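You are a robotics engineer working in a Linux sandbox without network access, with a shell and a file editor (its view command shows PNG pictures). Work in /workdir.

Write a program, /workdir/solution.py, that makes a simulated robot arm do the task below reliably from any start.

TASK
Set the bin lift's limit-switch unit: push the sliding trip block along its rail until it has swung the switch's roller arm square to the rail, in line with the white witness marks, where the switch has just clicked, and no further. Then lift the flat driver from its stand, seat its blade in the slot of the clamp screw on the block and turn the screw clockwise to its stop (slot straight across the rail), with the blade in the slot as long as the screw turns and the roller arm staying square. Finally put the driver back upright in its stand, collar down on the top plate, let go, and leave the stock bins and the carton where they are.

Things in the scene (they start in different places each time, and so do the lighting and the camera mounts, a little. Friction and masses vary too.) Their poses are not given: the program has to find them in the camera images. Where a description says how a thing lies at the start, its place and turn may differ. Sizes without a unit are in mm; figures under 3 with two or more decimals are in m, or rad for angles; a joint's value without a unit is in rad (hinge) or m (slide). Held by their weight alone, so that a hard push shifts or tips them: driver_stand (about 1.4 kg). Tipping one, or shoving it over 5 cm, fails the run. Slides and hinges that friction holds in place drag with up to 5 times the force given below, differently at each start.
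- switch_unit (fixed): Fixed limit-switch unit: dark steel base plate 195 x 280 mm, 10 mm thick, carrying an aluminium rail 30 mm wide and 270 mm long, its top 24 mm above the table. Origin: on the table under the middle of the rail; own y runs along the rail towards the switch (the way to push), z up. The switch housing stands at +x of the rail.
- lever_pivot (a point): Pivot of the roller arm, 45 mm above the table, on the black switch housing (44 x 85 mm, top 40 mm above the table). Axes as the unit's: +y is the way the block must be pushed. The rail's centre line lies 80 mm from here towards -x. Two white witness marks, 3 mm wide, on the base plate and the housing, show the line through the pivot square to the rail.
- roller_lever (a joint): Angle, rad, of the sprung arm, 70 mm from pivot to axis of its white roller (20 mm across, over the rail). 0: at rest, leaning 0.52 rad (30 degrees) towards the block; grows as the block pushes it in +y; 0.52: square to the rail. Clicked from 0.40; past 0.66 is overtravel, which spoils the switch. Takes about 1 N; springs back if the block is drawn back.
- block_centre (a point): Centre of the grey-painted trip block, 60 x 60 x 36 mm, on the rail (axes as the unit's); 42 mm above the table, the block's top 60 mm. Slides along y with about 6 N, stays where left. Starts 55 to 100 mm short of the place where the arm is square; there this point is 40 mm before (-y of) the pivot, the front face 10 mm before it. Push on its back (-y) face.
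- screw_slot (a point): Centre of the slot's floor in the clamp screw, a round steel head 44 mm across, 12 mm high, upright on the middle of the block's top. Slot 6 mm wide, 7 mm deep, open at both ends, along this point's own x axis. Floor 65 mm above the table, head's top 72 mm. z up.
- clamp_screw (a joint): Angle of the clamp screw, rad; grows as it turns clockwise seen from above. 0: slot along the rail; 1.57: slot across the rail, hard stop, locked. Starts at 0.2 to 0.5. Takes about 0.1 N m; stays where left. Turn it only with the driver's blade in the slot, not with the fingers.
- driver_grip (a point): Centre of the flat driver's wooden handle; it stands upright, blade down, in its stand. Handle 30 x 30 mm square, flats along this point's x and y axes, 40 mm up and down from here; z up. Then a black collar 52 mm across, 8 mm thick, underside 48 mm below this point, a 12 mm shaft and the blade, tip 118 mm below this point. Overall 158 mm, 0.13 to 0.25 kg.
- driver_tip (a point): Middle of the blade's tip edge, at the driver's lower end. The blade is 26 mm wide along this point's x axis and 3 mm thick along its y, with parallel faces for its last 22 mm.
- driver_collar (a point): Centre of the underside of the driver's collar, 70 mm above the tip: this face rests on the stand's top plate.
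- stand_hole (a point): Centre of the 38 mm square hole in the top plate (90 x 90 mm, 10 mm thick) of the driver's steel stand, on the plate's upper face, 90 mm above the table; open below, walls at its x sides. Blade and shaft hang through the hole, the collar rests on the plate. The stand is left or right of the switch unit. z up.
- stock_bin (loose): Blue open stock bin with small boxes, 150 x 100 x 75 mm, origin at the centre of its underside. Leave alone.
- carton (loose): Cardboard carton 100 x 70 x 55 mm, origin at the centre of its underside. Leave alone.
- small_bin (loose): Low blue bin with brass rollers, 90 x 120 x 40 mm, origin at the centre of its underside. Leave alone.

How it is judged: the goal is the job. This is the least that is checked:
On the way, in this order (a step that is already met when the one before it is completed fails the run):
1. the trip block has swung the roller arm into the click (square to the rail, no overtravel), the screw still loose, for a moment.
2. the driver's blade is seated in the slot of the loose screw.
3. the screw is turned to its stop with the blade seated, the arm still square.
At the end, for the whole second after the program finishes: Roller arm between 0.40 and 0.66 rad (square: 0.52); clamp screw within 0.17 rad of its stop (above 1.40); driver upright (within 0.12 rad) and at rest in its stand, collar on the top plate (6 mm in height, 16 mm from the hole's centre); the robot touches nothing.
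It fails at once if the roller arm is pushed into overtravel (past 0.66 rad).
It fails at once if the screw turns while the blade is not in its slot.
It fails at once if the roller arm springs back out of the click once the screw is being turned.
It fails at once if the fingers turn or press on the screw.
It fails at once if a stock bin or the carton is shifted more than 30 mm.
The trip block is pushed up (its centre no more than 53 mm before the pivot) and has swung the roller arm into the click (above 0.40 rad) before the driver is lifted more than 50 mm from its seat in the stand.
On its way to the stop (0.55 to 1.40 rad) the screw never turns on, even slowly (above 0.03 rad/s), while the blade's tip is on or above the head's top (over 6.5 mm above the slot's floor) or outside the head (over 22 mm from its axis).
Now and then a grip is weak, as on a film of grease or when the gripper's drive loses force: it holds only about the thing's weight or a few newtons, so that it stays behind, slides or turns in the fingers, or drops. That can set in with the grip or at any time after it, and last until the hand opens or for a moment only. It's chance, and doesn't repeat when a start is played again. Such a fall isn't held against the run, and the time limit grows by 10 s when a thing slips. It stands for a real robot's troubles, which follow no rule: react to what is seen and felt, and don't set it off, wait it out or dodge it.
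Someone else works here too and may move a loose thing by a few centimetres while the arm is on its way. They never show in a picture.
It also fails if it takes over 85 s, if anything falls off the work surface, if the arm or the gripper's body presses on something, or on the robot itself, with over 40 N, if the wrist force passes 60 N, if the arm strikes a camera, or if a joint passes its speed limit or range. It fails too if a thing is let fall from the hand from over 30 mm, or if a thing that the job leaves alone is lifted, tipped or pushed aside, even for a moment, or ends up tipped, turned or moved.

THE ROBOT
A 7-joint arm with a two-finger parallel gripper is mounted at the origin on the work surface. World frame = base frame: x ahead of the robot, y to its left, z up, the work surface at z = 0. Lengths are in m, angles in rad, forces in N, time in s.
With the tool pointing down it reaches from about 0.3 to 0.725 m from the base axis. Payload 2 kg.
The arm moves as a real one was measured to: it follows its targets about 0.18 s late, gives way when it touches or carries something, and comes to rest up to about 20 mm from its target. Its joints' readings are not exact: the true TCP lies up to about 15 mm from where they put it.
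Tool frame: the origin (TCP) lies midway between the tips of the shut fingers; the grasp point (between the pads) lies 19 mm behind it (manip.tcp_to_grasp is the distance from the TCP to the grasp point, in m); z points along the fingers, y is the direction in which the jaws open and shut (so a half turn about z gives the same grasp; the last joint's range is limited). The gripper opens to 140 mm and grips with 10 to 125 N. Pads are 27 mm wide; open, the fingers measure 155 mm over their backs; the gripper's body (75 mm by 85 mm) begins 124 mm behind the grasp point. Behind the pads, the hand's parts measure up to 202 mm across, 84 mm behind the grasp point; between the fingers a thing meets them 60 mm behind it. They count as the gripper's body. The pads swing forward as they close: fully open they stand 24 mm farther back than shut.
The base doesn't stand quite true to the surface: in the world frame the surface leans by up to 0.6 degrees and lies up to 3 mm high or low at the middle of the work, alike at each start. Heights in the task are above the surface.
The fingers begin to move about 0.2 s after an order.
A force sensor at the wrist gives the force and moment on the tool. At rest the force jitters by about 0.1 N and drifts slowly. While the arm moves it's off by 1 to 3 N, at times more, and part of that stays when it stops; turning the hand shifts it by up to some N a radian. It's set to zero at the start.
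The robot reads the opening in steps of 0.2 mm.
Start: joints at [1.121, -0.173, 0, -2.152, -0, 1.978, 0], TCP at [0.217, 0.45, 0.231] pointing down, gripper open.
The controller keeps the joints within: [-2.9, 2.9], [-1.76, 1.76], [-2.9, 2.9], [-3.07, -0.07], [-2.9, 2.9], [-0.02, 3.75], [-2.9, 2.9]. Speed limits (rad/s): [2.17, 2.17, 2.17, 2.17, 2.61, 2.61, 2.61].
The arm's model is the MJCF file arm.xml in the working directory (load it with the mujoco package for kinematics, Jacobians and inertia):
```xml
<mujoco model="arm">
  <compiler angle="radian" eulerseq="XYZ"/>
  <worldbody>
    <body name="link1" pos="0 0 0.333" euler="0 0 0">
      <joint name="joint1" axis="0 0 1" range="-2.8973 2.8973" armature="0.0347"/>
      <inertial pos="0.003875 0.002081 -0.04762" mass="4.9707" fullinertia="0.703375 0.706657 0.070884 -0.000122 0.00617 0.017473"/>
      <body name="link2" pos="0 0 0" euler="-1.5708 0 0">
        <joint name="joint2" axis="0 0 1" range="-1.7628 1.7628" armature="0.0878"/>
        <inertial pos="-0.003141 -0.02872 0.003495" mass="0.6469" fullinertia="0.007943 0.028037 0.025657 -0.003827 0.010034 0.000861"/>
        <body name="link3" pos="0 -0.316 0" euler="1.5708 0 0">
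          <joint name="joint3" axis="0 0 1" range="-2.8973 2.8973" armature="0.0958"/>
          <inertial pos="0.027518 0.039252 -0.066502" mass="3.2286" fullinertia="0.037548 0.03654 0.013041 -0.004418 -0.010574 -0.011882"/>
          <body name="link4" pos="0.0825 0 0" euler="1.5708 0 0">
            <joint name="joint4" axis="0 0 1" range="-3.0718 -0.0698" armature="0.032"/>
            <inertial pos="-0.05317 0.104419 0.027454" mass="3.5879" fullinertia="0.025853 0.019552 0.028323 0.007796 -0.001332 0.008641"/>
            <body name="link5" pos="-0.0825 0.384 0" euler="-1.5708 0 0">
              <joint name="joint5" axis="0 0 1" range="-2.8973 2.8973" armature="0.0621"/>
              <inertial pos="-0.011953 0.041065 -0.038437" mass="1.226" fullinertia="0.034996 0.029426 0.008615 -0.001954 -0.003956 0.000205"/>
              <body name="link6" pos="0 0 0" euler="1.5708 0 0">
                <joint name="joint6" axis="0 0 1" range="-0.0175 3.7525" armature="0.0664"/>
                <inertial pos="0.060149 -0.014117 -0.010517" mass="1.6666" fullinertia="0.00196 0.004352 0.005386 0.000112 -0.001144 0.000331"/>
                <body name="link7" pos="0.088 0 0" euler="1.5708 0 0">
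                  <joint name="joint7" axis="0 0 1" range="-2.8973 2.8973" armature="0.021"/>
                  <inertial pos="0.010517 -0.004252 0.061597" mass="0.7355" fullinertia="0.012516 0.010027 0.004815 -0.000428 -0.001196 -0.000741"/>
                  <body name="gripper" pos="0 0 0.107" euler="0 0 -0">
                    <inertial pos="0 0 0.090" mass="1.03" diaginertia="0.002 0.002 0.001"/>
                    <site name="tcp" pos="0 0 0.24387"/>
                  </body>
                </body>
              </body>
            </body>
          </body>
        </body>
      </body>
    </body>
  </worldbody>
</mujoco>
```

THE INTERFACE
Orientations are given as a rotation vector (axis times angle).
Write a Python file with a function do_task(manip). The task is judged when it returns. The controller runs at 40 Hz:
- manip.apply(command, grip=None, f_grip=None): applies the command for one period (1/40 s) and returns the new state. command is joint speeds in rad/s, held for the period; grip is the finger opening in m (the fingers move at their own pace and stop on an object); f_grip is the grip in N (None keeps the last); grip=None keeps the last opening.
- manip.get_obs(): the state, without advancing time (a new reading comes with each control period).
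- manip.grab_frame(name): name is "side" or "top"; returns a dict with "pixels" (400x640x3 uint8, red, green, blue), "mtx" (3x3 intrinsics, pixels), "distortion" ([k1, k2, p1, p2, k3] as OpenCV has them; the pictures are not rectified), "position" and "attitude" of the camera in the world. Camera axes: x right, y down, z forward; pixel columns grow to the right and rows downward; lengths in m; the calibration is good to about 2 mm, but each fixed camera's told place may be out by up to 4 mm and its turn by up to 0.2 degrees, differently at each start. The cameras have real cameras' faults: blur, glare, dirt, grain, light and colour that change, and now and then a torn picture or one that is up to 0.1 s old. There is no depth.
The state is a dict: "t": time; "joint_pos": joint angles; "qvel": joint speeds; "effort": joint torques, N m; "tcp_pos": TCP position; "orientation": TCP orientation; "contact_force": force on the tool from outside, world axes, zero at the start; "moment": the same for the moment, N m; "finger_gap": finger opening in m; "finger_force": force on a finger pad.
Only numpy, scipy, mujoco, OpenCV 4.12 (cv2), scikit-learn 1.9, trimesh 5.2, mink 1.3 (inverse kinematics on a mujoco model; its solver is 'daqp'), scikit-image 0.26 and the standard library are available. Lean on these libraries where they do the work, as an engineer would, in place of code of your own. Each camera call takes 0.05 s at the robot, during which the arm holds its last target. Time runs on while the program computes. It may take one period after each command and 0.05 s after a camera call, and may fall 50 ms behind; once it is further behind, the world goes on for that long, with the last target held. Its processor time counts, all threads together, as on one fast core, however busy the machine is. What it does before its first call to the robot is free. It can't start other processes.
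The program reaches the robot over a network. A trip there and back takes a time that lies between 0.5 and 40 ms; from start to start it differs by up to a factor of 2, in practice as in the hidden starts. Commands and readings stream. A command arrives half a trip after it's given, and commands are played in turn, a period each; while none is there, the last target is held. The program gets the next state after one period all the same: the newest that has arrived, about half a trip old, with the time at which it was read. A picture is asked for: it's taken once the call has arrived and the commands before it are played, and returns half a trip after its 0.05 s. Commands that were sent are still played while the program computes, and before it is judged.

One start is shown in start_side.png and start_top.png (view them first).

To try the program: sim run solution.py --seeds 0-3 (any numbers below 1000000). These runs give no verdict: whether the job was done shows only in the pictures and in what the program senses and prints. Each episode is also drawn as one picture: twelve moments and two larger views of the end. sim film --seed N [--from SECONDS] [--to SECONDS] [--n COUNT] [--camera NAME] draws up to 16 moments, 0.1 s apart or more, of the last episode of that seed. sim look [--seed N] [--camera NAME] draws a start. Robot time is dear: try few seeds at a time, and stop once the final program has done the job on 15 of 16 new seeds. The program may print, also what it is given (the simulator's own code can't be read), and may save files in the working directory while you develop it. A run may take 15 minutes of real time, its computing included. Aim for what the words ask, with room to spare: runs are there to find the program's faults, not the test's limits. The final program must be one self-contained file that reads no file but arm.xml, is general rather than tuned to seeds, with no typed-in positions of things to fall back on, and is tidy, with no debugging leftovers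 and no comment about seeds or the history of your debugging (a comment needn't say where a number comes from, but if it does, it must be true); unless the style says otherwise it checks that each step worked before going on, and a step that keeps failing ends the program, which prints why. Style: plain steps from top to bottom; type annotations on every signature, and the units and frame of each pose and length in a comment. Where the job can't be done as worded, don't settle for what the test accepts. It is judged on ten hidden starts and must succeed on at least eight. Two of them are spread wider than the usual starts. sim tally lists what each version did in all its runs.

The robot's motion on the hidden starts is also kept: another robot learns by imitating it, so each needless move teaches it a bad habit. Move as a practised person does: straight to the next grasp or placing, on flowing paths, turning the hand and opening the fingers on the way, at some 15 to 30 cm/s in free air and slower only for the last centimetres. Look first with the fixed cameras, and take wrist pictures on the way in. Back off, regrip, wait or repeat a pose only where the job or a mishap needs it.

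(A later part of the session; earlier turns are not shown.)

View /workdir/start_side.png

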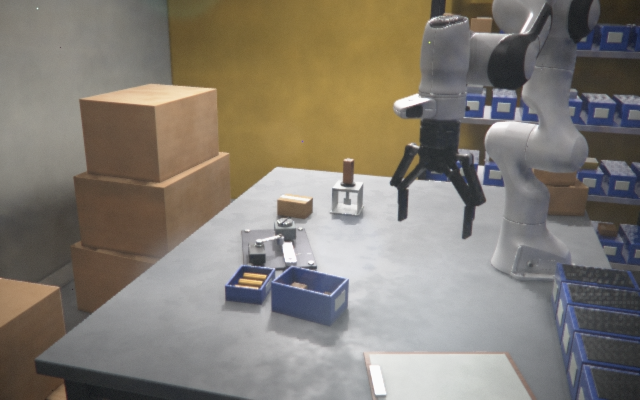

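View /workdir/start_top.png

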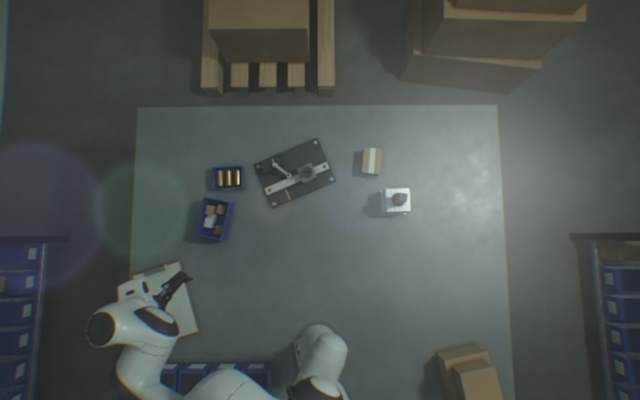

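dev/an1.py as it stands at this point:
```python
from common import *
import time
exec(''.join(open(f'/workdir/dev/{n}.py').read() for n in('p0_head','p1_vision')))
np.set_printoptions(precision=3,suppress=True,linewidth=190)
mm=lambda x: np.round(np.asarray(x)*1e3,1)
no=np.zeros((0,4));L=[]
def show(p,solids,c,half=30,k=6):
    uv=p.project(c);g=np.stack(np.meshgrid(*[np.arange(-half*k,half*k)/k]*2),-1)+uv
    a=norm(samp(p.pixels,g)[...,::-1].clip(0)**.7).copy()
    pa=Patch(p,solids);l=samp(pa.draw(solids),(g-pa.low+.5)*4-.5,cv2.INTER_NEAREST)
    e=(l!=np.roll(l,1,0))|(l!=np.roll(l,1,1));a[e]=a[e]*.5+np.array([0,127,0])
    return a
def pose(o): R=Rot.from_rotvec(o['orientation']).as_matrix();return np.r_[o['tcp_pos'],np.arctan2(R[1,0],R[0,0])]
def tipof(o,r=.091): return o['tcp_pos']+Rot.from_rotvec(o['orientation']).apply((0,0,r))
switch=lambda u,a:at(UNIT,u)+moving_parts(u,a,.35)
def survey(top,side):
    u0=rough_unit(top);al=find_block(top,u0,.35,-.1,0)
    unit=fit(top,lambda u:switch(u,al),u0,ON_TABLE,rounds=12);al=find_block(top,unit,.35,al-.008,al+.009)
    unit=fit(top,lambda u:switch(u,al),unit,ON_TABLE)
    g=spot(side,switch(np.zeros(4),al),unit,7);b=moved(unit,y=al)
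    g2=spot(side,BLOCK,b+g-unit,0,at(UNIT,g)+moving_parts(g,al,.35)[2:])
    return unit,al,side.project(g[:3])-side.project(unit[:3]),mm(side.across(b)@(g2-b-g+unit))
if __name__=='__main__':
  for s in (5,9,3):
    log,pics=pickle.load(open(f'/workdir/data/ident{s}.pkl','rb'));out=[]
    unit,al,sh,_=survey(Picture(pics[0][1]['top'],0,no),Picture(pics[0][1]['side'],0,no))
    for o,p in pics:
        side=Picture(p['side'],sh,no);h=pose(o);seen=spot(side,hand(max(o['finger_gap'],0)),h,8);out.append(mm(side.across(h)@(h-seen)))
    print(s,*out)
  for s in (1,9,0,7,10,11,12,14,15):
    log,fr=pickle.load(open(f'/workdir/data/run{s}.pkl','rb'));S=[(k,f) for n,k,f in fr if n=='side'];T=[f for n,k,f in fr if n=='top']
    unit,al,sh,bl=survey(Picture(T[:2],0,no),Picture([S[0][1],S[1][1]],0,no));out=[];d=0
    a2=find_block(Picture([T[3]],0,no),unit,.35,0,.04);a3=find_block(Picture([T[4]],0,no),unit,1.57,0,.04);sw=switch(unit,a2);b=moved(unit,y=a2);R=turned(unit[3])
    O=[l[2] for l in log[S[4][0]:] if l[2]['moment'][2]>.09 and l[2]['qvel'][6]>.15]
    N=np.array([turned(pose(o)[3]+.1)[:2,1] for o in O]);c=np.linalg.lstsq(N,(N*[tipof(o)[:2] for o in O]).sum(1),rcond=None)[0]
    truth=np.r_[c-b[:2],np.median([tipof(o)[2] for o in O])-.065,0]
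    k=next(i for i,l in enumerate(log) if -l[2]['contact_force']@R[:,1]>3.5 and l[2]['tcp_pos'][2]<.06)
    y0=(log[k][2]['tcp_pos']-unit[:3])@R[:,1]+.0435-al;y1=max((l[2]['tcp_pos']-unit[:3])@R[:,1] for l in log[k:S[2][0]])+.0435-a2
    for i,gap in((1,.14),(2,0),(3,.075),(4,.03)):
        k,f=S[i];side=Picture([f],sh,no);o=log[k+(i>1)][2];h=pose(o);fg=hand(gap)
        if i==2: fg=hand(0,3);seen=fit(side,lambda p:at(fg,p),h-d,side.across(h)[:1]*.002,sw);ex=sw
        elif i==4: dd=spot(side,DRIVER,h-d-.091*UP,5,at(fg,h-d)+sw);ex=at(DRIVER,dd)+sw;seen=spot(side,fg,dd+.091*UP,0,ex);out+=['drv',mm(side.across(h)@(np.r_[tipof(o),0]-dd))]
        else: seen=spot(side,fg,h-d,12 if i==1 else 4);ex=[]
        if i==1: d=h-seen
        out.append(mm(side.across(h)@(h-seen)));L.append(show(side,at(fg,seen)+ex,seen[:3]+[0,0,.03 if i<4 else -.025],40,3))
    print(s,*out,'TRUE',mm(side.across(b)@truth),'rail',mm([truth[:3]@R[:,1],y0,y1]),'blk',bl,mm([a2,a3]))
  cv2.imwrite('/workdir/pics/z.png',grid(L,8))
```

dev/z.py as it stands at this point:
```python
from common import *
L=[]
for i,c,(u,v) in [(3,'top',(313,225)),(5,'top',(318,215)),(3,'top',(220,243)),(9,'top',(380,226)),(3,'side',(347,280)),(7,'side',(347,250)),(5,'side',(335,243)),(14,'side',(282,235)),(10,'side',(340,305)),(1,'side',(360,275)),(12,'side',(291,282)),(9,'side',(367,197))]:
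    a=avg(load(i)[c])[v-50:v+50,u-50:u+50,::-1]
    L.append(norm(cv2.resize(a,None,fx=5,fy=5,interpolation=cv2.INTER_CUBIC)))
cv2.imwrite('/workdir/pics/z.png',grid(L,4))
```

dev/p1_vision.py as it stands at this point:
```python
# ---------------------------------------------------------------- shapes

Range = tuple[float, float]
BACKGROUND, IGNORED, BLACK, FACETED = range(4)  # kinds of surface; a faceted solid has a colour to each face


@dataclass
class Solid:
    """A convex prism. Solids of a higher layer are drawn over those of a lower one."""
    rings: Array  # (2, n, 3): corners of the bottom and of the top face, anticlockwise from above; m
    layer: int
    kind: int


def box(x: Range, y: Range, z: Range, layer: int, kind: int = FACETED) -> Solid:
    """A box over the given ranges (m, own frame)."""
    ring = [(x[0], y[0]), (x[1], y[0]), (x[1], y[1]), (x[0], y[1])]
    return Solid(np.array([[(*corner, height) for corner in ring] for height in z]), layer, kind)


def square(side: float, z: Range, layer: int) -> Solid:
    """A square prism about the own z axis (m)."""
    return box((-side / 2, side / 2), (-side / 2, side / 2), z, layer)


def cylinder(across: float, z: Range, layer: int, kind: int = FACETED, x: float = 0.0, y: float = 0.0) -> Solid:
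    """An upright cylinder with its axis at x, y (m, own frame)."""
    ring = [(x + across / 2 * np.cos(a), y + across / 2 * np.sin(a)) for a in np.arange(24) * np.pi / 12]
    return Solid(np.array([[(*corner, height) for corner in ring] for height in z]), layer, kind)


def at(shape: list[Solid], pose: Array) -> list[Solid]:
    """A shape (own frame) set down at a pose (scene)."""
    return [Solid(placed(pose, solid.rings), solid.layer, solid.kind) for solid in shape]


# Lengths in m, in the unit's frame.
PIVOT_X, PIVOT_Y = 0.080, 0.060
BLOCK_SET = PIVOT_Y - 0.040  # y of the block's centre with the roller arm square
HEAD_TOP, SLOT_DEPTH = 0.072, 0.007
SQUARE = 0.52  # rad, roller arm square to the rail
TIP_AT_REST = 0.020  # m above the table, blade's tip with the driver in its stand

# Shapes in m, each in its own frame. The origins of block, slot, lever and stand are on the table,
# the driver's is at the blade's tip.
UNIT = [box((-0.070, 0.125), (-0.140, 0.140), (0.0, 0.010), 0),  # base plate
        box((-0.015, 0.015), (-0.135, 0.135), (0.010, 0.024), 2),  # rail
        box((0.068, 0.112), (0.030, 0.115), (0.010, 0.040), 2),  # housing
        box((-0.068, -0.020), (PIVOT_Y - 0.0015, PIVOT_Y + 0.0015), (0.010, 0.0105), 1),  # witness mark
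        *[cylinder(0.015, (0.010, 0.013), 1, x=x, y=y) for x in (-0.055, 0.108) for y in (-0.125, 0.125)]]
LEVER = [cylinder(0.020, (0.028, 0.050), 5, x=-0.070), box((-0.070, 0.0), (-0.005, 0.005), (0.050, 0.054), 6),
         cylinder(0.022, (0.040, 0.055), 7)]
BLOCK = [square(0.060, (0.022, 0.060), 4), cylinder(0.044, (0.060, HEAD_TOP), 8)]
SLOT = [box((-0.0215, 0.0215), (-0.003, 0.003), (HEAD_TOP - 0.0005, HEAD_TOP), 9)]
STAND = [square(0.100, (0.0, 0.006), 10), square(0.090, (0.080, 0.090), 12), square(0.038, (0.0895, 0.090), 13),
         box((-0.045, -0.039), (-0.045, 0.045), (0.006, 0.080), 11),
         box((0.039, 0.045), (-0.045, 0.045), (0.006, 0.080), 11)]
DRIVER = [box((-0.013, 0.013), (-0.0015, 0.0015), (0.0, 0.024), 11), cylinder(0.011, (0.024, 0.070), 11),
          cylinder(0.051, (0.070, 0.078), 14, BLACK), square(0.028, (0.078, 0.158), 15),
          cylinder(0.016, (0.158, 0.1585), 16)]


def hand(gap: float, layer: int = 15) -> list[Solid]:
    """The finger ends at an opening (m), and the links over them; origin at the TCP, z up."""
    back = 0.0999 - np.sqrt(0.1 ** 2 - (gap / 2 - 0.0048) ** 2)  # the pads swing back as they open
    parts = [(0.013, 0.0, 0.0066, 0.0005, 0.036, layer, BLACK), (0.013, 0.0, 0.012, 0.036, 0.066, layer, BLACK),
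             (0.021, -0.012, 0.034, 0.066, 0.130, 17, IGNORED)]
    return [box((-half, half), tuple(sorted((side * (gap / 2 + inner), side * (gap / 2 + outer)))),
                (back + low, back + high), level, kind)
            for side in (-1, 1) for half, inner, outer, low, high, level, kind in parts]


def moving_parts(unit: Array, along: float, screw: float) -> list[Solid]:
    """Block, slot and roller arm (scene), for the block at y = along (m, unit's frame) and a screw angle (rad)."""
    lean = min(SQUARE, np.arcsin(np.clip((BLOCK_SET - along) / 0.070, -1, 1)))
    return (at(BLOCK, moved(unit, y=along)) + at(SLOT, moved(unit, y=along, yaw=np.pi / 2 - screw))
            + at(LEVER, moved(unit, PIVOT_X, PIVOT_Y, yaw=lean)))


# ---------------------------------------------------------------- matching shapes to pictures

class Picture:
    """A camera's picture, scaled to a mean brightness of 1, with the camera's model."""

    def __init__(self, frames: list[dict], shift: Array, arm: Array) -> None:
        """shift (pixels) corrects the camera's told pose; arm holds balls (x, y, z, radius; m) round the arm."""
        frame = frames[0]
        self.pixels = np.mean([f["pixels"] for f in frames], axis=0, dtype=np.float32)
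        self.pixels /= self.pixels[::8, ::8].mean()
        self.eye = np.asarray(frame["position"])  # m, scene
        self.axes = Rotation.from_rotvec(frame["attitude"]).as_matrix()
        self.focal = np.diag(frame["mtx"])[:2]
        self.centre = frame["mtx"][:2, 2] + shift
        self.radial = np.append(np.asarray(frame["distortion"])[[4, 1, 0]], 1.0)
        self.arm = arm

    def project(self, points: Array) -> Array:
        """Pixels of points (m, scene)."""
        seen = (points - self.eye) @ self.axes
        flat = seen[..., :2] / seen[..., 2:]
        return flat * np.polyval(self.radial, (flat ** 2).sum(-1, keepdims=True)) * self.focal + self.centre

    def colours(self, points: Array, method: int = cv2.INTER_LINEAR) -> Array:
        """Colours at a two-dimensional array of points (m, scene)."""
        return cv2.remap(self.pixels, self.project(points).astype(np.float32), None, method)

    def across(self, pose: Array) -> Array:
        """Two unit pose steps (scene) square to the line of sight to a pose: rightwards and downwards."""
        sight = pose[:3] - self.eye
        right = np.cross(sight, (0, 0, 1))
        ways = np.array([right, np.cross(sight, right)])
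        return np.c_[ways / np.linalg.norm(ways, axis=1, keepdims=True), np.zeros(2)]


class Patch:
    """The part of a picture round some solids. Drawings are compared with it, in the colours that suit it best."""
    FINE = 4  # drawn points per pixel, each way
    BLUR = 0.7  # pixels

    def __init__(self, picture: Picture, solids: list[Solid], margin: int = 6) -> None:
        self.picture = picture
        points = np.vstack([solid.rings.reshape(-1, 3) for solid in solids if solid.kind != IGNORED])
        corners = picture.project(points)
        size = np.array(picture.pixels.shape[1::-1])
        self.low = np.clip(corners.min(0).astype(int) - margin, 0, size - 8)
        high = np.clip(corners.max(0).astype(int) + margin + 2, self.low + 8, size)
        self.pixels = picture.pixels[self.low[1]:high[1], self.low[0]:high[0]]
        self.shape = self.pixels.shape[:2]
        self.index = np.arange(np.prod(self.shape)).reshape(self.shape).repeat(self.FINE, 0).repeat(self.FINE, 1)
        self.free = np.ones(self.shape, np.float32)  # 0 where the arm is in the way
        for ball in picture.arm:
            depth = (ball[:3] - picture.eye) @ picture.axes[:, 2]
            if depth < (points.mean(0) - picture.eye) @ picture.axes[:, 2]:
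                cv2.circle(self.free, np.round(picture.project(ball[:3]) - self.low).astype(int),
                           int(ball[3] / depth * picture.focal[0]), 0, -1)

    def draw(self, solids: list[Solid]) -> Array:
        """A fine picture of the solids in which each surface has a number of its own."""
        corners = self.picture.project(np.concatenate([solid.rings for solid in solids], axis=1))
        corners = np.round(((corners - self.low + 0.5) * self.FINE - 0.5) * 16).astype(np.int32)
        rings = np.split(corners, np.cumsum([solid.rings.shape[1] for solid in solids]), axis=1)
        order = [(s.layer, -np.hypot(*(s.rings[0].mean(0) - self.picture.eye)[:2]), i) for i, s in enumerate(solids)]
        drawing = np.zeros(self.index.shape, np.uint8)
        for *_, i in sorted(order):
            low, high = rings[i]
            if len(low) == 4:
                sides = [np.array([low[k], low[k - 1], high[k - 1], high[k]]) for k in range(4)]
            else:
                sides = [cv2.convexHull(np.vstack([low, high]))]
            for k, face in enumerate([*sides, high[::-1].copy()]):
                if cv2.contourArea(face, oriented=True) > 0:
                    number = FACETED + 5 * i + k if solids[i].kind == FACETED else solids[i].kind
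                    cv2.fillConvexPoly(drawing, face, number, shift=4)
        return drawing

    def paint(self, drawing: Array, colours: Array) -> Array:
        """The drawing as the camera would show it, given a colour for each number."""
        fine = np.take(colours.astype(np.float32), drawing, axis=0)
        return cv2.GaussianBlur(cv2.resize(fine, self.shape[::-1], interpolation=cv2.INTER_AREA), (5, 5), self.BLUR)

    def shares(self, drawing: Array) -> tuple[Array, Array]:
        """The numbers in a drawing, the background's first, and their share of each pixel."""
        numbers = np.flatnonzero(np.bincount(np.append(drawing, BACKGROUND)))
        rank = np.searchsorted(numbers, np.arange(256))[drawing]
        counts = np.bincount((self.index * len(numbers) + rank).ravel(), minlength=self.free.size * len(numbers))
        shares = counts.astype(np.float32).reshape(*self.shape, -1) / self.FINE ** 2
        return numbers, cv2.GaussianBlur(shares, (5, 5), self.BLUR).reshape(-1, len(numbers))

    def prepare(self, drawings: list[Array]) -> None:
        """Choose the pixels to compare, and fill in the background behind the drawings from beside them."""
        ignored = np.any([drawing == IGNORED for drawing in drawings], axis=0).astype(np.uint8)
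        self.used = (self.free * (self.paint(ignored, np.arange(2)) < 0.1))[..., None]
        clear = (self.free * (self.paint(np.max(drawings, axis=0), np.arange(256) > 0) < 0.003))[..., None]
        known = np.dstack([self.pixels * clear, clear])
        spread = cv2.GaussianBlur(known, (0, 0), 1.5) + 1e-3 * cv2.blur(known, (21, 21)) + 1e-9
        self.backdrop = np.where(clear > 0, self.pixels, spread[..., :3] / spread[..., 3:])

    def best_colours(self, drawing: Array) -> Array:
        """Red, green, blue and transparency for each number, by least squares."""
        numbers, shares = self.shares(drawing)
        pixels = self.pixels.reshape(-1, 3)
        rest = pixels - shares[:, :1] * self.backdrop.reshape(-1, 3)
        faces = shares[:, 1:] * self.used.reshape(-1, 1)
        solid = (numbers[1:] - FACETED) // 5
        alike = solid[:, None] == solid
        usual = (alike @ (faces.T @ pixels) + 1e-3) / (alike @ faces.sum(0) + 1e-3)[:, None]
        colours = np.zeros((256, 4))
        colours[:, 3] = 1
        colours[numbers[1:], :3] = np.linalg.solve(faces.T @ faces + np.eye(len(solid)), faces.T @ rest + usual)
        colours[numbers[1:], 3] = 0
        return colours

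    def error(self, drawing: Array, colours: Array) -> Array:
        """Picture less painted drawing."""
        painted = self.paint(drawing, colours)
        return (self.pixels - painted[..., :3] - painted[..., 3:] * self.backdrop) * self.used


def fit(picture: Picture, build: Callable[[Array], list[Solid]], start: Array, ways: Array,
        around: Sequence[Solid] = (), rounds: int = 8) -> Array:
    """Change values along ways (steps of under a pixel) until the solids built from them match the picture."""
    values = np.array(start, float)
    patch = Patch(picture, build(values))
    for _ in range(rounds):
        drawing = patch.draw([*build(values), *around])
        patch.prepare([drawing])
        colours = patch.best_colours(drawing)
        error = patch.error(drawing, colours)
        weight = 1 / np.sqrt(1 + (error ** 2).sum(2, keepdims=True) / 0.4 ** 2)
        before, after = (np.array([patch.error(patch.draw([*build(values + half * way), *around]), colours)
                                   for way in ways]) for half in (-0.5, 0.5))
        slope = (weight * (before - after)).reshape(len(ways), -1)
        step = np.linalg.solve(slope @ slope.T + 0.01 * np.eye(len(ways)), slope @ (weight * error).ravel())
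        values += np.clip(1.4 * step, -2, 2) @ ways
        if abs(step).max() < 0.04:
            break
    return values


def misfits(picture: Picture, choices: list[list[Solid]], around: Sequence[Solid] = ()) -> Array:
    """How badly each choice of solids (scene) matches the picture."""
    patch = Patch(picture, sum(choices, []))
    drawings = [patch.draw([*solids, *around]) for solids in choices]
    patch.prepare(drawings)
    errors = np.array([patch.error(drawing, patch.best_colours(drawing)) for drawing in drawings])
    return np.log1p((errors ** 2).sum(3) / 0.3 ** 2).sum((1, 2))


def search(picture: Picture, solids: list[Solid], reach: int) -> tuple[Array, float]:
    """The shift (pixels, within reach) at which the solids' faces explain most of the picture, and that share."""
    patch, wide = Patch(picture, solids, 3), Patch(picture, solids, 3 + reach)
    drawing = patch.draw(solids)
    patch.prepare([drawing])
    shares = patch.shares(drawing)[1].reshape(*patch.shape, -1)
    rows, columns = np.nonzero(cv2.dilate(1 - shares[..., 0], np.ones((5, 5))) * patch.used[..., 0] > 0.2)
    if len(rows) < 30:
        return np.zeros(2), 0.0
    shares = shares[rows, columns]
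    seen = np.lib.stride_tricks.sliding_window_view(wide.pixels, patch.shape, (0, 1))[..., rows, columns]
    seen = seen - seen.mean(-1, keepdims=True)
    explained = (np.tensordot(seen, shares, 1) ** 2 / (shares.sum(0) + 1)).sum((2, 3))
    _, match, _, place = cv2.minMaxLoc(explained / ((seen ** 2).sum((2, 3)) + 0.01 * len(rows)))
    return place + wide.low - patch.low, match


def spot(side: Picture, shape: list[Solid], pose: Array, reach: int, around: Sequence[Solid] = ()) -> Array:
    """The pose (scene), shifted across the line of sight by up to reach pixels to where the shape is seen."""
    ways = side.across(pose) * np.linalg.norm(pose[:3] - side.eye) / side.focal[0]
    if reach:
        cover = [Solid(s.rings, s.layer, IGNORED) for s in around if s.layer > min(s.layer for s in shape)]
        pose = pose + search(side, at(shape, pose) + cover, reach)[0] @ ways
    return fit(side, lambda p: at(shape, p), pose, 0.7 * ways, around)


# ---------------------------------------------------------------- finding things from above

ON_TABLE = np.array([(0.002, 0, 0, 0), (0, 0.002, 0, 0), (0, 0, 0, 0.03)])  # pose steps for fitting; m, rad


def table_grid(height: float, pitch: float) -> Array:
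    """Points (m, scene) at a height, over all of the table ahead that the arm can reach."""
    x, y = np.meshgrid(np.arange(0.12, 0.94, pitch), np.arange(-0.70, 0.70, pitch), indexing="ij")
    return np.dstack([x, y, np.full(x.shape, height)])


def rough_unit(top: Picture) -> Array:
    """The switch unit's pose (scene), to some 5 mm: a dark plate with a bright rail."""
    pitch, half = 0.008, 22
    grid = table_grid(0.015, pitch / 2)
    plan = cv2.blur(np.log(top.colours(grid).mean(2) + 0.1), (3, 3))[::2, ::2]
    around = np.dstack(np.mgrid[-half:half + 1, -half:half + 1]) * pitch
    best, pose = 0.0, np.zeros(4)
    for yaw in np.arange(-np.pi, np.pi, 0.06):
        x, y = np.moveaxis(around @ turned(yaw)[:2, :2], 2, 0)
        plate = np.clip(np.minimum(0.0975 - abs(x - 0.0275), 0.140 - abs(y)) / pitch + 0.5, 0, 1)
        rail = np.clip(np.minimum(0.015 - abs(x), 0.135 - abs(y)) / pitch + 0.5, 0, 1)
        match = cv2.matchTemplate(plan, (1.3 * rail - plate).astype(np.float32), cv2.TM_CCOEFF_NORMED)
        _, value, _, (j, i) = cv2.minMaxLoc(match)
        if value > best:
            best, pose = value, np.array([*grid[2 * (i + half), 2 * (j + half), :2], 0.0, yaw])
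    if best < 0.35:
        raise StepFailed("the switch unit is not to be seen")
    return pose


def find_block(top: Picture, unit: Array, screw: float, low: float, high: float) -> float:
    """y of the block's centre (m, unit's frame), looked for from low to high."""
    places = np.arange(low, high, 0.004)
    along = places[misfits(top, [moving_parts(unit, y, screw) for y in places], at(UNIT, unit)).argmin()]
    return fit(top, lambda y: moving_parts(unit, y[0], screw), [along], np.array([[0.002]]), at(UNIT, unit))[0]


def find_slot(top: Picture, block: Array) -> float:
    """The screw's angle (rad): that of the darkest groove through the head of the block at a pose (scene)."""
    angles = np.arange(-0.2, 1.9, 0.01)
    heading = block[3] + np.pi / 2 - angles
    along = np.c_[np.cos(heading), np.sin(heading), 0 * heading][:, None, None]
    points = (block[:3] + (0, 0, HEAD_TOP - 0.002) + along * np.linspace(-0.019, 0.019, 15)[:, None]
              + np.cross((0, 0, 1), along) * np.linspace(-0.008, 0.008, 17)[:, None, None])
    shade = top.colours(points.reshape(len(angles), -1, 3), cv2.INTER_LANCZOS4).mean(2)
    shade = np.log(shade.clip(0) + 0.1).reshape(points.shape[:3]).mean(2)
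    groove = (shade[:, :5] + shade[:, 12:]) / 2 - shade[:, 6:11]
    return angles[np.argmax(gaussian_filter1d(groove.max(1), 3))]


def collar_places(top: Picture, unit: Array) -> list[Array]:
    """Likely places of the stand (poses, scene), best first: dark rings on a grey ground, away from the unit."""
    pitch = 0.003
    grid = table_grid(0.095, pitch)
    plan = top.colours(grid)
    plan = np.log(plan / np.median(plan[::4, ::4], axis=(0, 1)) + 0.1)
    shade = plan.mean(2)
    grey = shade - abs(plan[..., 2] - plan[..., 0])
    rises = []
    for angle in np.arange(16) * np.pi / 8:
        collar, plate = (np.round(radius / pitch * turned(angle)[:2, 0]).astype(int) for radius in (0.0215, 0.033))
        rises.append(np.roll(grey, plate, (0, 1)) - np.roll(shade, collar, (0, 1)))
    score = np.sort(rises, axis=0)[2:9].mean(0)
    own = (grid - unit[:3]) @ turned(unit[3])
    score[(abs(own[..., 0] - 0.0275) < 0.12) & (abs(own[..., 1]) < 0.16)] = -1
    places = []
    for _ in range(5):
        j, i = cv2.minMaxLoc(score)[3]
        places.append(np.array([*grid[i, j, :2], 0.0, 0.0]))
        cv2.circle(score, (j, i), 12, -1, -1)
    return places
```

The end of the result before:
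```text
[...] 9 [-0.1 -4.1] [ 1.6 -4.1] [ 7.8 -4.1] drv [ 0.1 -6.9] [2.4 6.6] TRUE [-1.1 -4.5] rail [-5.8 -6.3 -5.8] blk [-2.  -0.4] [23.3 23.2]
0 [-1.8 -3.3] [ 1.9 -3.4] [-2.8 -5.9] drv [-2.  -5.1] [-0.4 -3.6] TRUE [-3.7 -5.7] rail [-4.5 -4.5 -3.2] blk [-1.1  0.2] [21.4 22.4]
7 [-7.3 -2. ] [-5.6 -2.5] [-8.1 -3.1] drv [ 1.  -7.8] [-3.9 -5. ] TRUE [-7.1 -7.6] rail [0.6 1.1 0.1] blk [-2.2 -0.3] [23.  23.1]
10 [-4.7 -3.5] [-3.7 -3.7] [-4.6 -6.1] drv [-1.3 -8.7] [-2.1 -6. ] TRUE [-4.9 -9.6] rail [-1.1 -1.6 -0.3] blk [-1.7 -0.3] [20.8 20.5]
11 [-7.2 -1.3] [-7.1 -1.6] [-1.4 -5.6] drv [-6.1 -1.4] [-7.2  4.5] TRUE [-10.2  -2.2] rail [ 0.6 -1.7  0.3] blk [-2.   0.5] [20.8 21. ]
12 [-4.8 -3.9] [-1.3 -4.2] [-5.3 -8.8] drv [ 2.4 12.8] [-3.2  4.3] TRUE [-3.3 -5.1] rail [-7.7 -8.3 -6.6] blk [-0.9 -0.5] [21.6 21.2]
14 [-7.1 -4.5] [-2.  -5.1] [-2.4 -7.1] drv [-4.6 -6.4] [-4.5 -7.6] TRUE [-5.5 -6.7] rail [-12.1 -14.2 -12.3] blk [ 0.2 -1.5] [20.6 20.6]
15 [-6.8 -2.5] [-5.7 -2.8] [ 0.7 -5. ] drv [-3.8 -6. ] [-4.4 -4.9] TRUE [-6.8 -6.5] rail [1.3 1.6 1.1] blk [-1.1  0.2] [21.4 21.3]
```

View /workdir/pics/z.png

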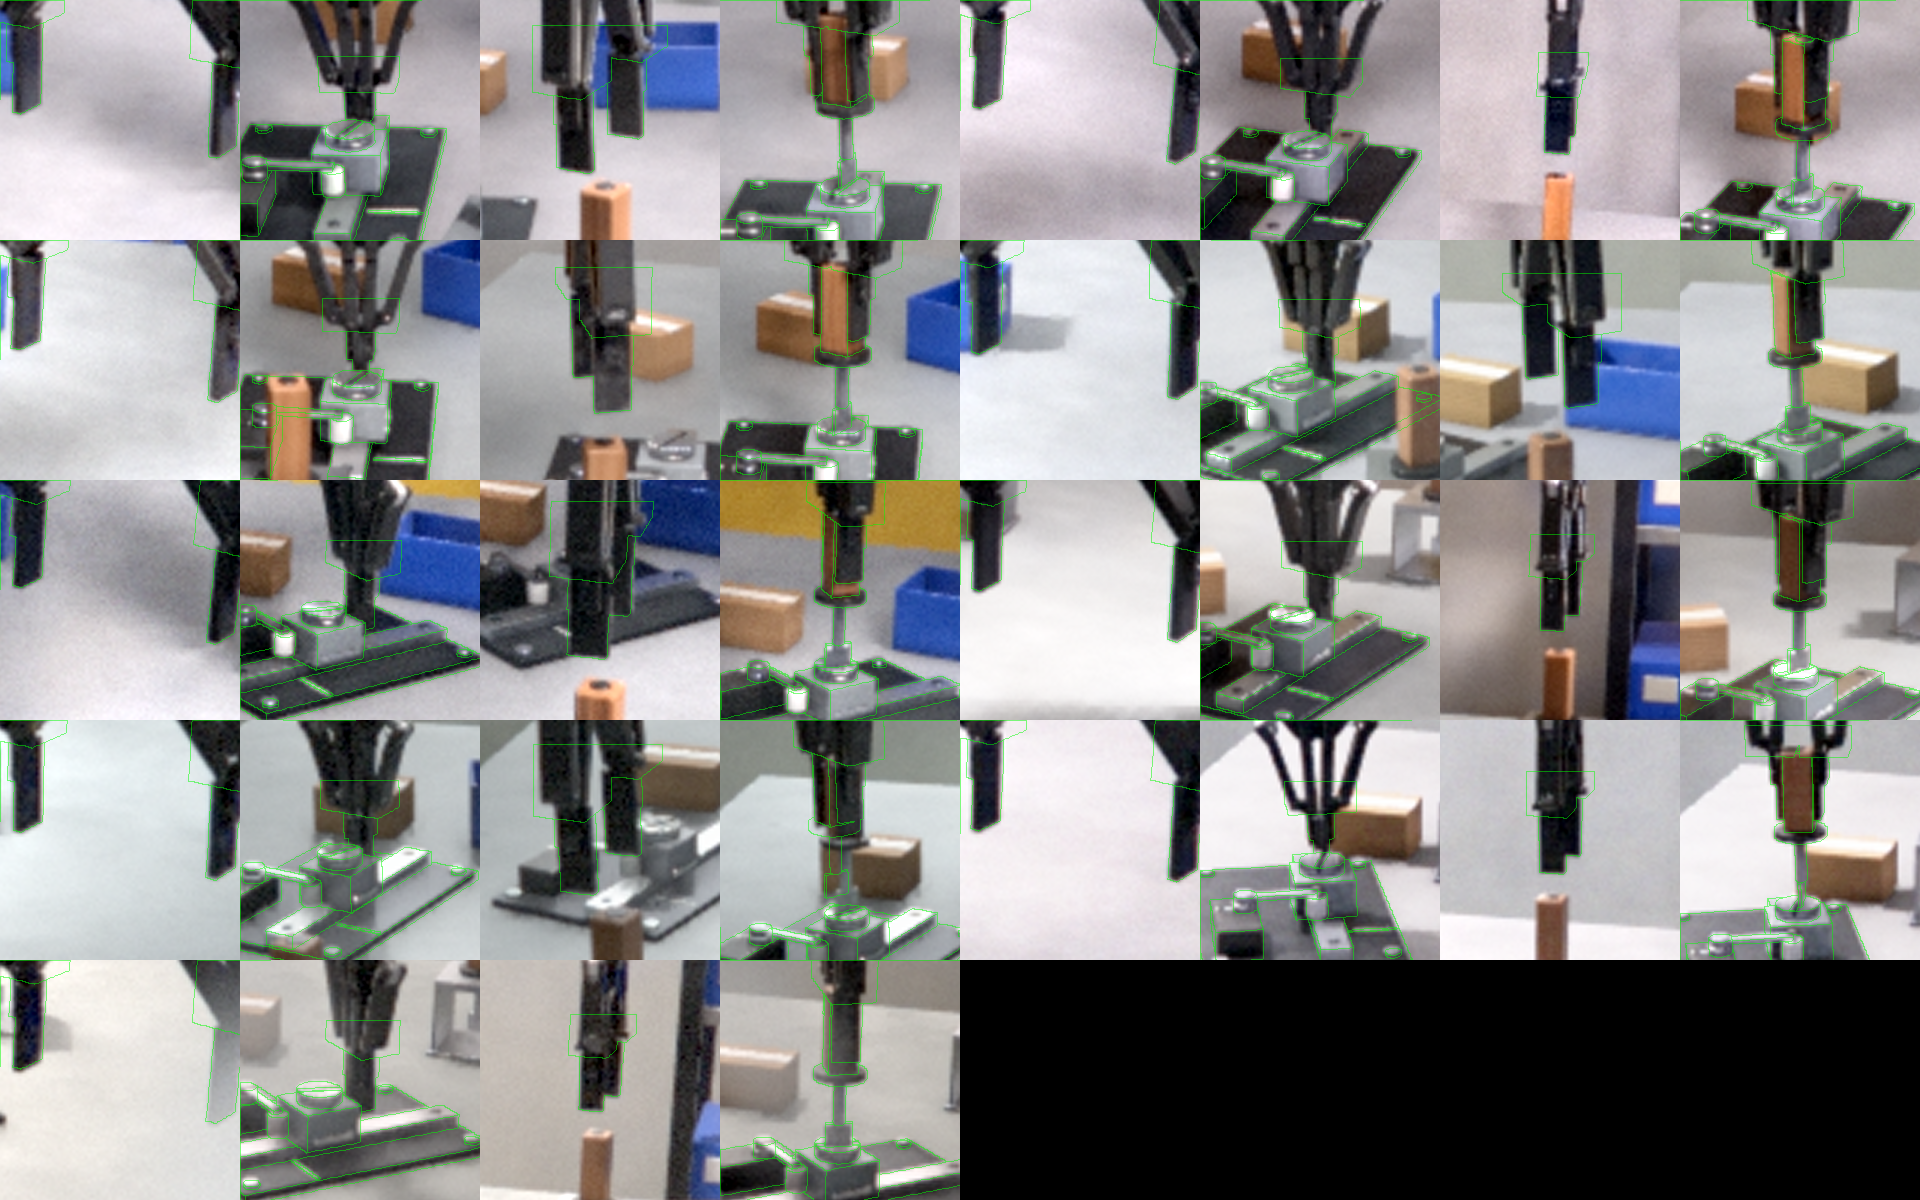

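```bash
cd /workdir; sed -i 's/cylinder(0.051, (0.070, 0.078), 14, BLACK)/cylinder(0.051, (0.070, 0.078), 14)/' dev/p1_vision.py
cat >> dev/p1_vision.py <<'E'


def best_yaw(pictures: Sequence[Picture], shape: list[Solid], pose: Array, yaws: Array,
             around: Sequence[Solid]) -> float:
    """The one of the yaws (rad) at which the shape, at its pose's place (scene), matches the pictures best."""
    choices = [at(shape, np.append(pose[:3], yaw)) for yaw in yaws]
    return yaws[sum(misfits(picture, choices, around) for picture in pictures).argmin()]


def fit_stand(top: Picture, place: Array) -> tuple[Array, Array]:
    """Poses (scene) of the stand and of the driver in it, from the rough place of the collar."""
    stand, driver, yaws = place.copy(), place + TIP_AT_REST * UP, np.arange(-5, 5) * np.pi / 20
    stand[3] = best_yaw([top], STAND, stand, yaws, at(DRIVER, driver))
    stand = fit(top, lambda p: at(STAND, p), stand, ON_TABLE, at(DRIVER, driver), rounds=12)
    driver = fit(top, lambda p: at(DRIVER, p), driver, ON_TABLE[:2], at(STAND, stand))
    driver[3] = best_yaw([top], DRIVER, driver, stand[3] + yaws, at(STAND, stand))
    return stand, fit(top, lambda p: at(DRIVER, p), driver, ON_TABLE * (1, 1, 1, 5), at(STAND, stand))


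def handle_contrast(side: Picture, stand: Array) -> float:
    """How much redder the picture is where the handle would be, over a stand's pose (scene), than beside that."""
    right = side.across(stand)[0, :3]
    points = stand[:3] + np.linspace(0.11, 0.17, 9)[:, None, None] * UP[:3] + np.arange(-12, 13)[:, None] * 0.004 * right
    red, green, blue = np.moveaxis(side.colours(points), 2, 0)
    wood = ((red - green - 0.45 * abs(green - blue)) / (red + green + blue + 0.3)).mean(0)
    return max(wood[k - 1:k + 2].mean() - max(wood[k - 7], wood[k + 7]) for k in range(8, 17))
E
cat > dev/an2.py <<'E'
from an1 import *
print('torn')
for s in range(16):
    d=load(s)
    for n in d:
        A=np.array([cv2.GaussianBlur(f['pixels'].mean(2).astype(np.float32),(0,0),1.2) for f in d[n]]);A/=A.mean((1,2),keepdims=True);e=abs(A-np.median(A,0))>.08
        for i in range(len(A)):
            if e[i].sum()>100: r=np.flatnonzero(e[i].sum(1)>2);print(s,n,i,e[i].sum(),r[[0,-1]],cv2.phaseCorrelate(np.median(A,0)[r[0]:r[-1]+1],A[i][r[0]:r[-1]+1])[0])
for s in range(16):
    d=load(s);top=Picture(d['top'][:2],0,no);side=Picture(d['side'][:2],0,no);u=rough_unit(top);t0=time.process_time();out=[]
    for p in collar_places(top,u):
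        dr=p+.02*UP;st=p.copy();st[3]=best_yaw([top],STAND,p,np.arange(-3,3)*np.pi/12,at(DRIVER,dr))
        out.append('%s %.2f %.3f |'%(p[:2].round(2),search(top,at(STAND,st)+at(DRIVER,dr),1)[1],handle_contrast(side,p)))
    print(s,*out,round(time.process_time()-t0,2))
TR={1:(-9.4,1),9:(-1.1,-4.5),0:(-3.7,-5.7),7:(-7.1,-7.6),10:(-4.9,-9.6),11:(-10.2,-2.2),12:(-3.3,-5.1),14:(-5.5,-6.7),15:(-6.8,-6.5)};M=[]
for s in TR:
    log,fr=pickle.load(open(f'/workdir/data/run{s}.pkl','rb'));S=[(k,f) for n,k,f in fr if n=='side'];T=[f for n,k,f in fr if n=='top']
    M.append(np.dstack([T[0]['pixels'][...,1],T[-1]['pixels'][...,1],T[-1]['pixels'][...,1]])[100:300,160:480])
    unit,al,sh,bl=survey(Picture(T[:2],0,no),Picture([S[0][1],S[1][1]],0,no));a2=find_block(Picture([T[3]],0,no),unit,.35,0,.04);sw=switch(unit,a2);b=moved(unit,y=a2)
    k,f=S[4];side=Picture([f],sh,no);o=log[k+1][2];h=pose(o);h[:2]=tipof(o)[:2];A=side.across(h);out=[]
    for err in ((4,3),(-4,-3)):
        t0=time.process_time();h0=h-(np.array(TR[s])+err)*1e-3@A
        bu=lambda v:at(hand(.03),v[:4])+at(DRIVER,moved(v[:4],x=v[4],z=-v[5]))
        px=np.linalg.norm(h[:3]-side.eye)/606;v=np.r_[h0,0,.091];v[:4]+=search(side,bu(v),4)[0]@A*px
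        W=np.zeros((4,6));W[:2,:4]=A*.002;W[2,4]=W[3,5]=.002
        v=fit(side,bu,v,W,sw);dd=moved(v[:4],x=v[4],z=-v[5])
        bl=A@(spot(side,BLOCK,b,0,at(UNIT,unit)+moving_parts(unit,a2,.35)[2:]+bu(v))-b)
        out+=[mm(np.array([(A@(h-v[:4]))[0],(A@(h-.091*UP-moved(v[:4],z=-v[5])))[1]])+bl)-TR[s],mm(v[4:]),mm(bl),round(time.process_time()-t0,2)]
    print(s,*out);L.append(show(side,bu(v)+sw,v[:3]-[0,0,.03],40,5))
cv2.imwrite('/workdir/pics/z.png',np.vstack([grid(L,5),cv2.resize(grid(M,5),(2000,500))]))
E
OMP_NUM_THREADS=1 python dev/an2.py
```

View /workdir/pics/z.png

```text
torn
2 top 2 5513 [  9 399] (0.004225622042952182, -0.008033123224294059)
4 top 0 188 [227 399] (-0.0005528546768118758, -0.011081014366709496)
4 top 1 6912 [209 399] (-0.0015709908627741243, 0.010041043882239364)
4 top 2 5973 [169 370] (0.0028064923835131594, 0.002316705642783745)
4 top 3 281 [171 302] (0.0013322237979878082, 0.4982196133319121)
4 side 0 184 [  4 388] (0.007751215682048951, -0.004739038309651278)
4 side 1 327 [ 39 271] (-0.008476882475918046, -0.0026545917818907583)
4 side 2 6738 [  0 399] (-0.014450984766824604, -0.010261537184931058)
4 side 3 269 [124 398] (-0.0038070986961997733, 0.008080966214606633)
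6 top 1 2853 [ 70 391] (0.0034903563804391524, 0.04284838106804045)
6 top 2 2900 [ 48 399] (0.006891966997216059, -0.009527185890391365)
6 side 1 45716 [ 22 375] (-0.004299963566722909, -0.001061210087669906)
6 side 2 49606 [  0 399] (-0.0012244521593061108, 0.0010135802906461322)
8 top 0 32506 [ 66 384] (0.0035523488870694564, 0.005033702051747468)
8 top 1 44772 [ 13 387] (0.0023901738773588477, 0.5036109670873827)
8 top 2 43817 [  4 399] (-0.005510891073470248, 0.0029666410607092075)
8 top 3 35444 [ 57 378] (0.003940018127650546, -0.0017398797457133242)
10 side 0 5269 [ 52 387] (-0.006135576288102129, -0.0034197308391128445)
10 side 1 8407 [ 30 374] (-0.007908776571923681, 0.000227423461780063)
10 side 2 130478 [  0 399] (0.0005694836798966207, -0.007844242731579243)
11 top 0 46372 [  0 377] (-0.018573631564152038, 0.004616310539688584)
11 top 1 143105 [ 16 399] (-0.014507381929888652, -0.004373173993514001)
11 top 2 139239 [  0 382] (0.03345540680106751, -0.021797266764821188)
11 top 3 36733 [ 81 377] (0.003355440701795942, 0.015382075068714585)
11 side 0 169485 [  0 399] (0.00825179913925922, -0.002684317656303392)
11 side 1 168637 [  0 399] (-0.004955068739548096, -0.006939922972833301)
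11 side 2 130727 [  0 399] (-0.005369336161038518, -0.0010902255348810286)
11 side 3 146320 [  0 399] (-0.00535155791823172, 0.000805142172282558)
12 side 0 72075 [  0 399] (-0.0008633793208332463, 0.006023613209350742)
12 side 1 108051 [  0 399] (0.0021349472626752686, -0.010137864938315033)
12 side 2 102905 [  0 399] (-0.008459531590574443, 0.0031665800398172905)
12 side 3 75481 [  0 399] (0.005448475660216445, -0.0005581308834621268)
14 top 0 123369 [ 17 399] (0.002314017870560292, 0.002706340949089281)
14 top 1 158228 [ 12 399] (0.004557119170272017, -0.008942154268140712)
14 top 2 154131 [  0 399] (0.004234770490995743, -0.0048485222290253205)
14 top 3 115373 [  0 399] (-0.006130499255334598, 0.0030322670089333315)
0 [0.23 0.55] 0.33 0.000 | [0.52 0.38] 0.40 0.087 | [0.26 0.52] 0.41 0.000 | [0.68 0.28] 0.24 -0.000 | [0.18 0.59] 0.32 0.001 | 0.09
1 [0.37 0.37] 0.44 0.092 | [0.22 0.55] 0.31 0.000 | [0.26 0.51] 0.39 0.001 | [0.18 0.58] 0.28 0.001 | [ 0.93 -0.05] 0.42 0.001 | 0.08
2 [0.54 0.4 ] 0.58 0.092 | [0.18 0.57] 0.31 0.000 | [0.26 0.5 ] 0.40 0.000 | [0.24 0.53] 0.24 0.000 | [0.65 0.34] 0.13 0.001 | 0.07
3 [0.38 0.37] 0.39 0.082 | [0.17 0.58] 0.30 0.000 | [0.26 0.5 ] 0.36 0.001 | [0.22 0.54] 0.24 0.001 | [0.38 0.3 ] 0.34 0.057 | 0.08
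4 [0.25 0.52] 0.27 0.002 | [0.52 0.46] 0.42 0.083 | [0.22 0.55] 0.26 0.001 | [0.19 0.57] 0.29 0.001 | [ 0.73 -0.29] 0.15 0.007 | 0.08
5 [ 0.31 -0.35] 0.55 0.038 | [0.62 0.25] 0.30 0.000 | [0.26 0.5 ] 0.48 0.000 | [0.23 0.54] 0.31 0.001 | [0.66 0.25] 0.26 0.000 | 0.08
6 [0.21 0.55] 0.29 0.000 | [ 0.45 -0.37] 0.46 0.086 | [0.17 0.57] 0.34 -0.000 | [0.24 0.52] 0.31 0.000 | [0.6  0.27] 0.30 -0.000 | 0.08
7 [0.41 0.23] 0.39 0.070 | [0.17 0.58] 0.26 0.000 | [0.22 0.55] 0.26 0.001 | [0.26 0.5 ] 0.29 0.001 | [0.69 0.32] 0.17 0.000 | 0.08
8 [ 0.41 -0.44] 0.46 0.073 | [0.18 0.57] 0.26 0.001 | [0.22 0.54] 0.23 0.001 | [0.26 0.5 ] 0.41 0.001 | [0.94 0.64] 0.39 -0.002 | 0.08
9 [ 0.47 -0.26] 0.50 0.074 | [0.66 0.32] 0.24 0.000 | [0.27 0.5 ] 0.56 0.001 | [0.23 0.55] 0.35 -0.000 | [0.66 0.25] 0.25 0.000 | 0.08
10 [0.4  0.46] 0.39 0.087 | [0.22 0.55] 0.31 0.000 | [0.26 0.5 ] 0.48 0.000 | [0.18 0.57] 0.29 0.000 | [0.4  0.38] 0.23 0.043 | 0.08
11 [ 0.38 -0.44] 0.40 0.060 | [0.22 0.55] 0.29 0.000 | [0.26 0.5 ] 0.36 0.000 | [0.17 0.58] 0.27 -0.000 | [ 0.4  -0.37] 0.21 0.038 | 0.08
12 [0.52 0.43] 0.53 0.083 | [0.18 0.57] 0.30 -0.001 | [0.22 0.55] 0.23 -0.001 | [0.26 0.5 ] 0.34 -0.000 | [ 0.68 -0.25] 0.22 -0.000 | 0.08
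13 [0.5  0.43] 0.59 0.104 | [0.22 0.55] 0.25 0.000 | [0.26 0.5 ] 0.42 0.001 | [0.5  0.32] 0.31 -0.001 | [0.94 0.64] 0.38 -0.010 | 0.08
14 [ 0.53 -0.23] 0.44 0.069 | [0.24 0.52] 0.23 0.001 | [0.21 0.55] 0.22 0.000 | [0.17 0.58] 0.32 0.000 | [ 0.45 -0.23] 0.19 0.001 | 0.08
15 [ 0.41 -0.4 ] 0.52 0.076 | [0.26 0.51] 0.28 0.000 | [0.22 0.55] 0.22 0.001 | [0.19 0.57] 0.27 0.000 | [ 0.64 -0.27] 0.25 -0.000 | 0.08
1 [ 3.6 -2.2] [-6.3 86. ] [-0.7  0.3] 0.1 [ 3.6 -2.3] [-6.6 86.1] [-0.7  0.3] 0.1
9 [ 2.9 -2.9] [ -3.1 104.4] [-0.4  0.2] 0.1 [ 2.8 -2.9] [ -3.  104.5] [-0.4  0.3] 0.09
0 [2.6 1.5] [-2.6 93.2] [-0.5  1.6] 0.08 [2.6 1.5] [-2.6 93.1] [-0.5  1.6] 0.08
7 [1.7 1.5] [ 5.9 92.6] [-1.6  0.4] 0.08 [1.5 1.4] [ 5.9 92.5] [-1.9  0.2] 0.07
10 [-0.2  0.3] [ 1.2 93.9] [-2.7 -0.6] 0.08 [-0.2  0.3] [ 1.2 94.9] [-2.7 -0.6] 0.08
11 [1.  1.8] [ 1.7 94.8] [-1.8  0.7] 0.08 [0.8 2. ] [ 2.  95.4] [-1.8  0.7] 0.08
12 [-0.6  1.8] [-6.8 88.4] [-2.7  0.8] 0.1 [-0.6  1.7] [-7.  86.9] [-2.8  0.8] 0.1
14 [0.8 0.8] [ 1.4 89.8] [-0.1 -0.1] 0.05 [0.8 0.6] [ 1.2 89.8] [-0.1 -0.1] 0.08
15 [0.7 0.5] [ 0.6 95.3] [-1.6 -0.1] 0.08 [0.7 0.5] [ 0.6 94.9] [-1.6 -0.1] 0.09
```

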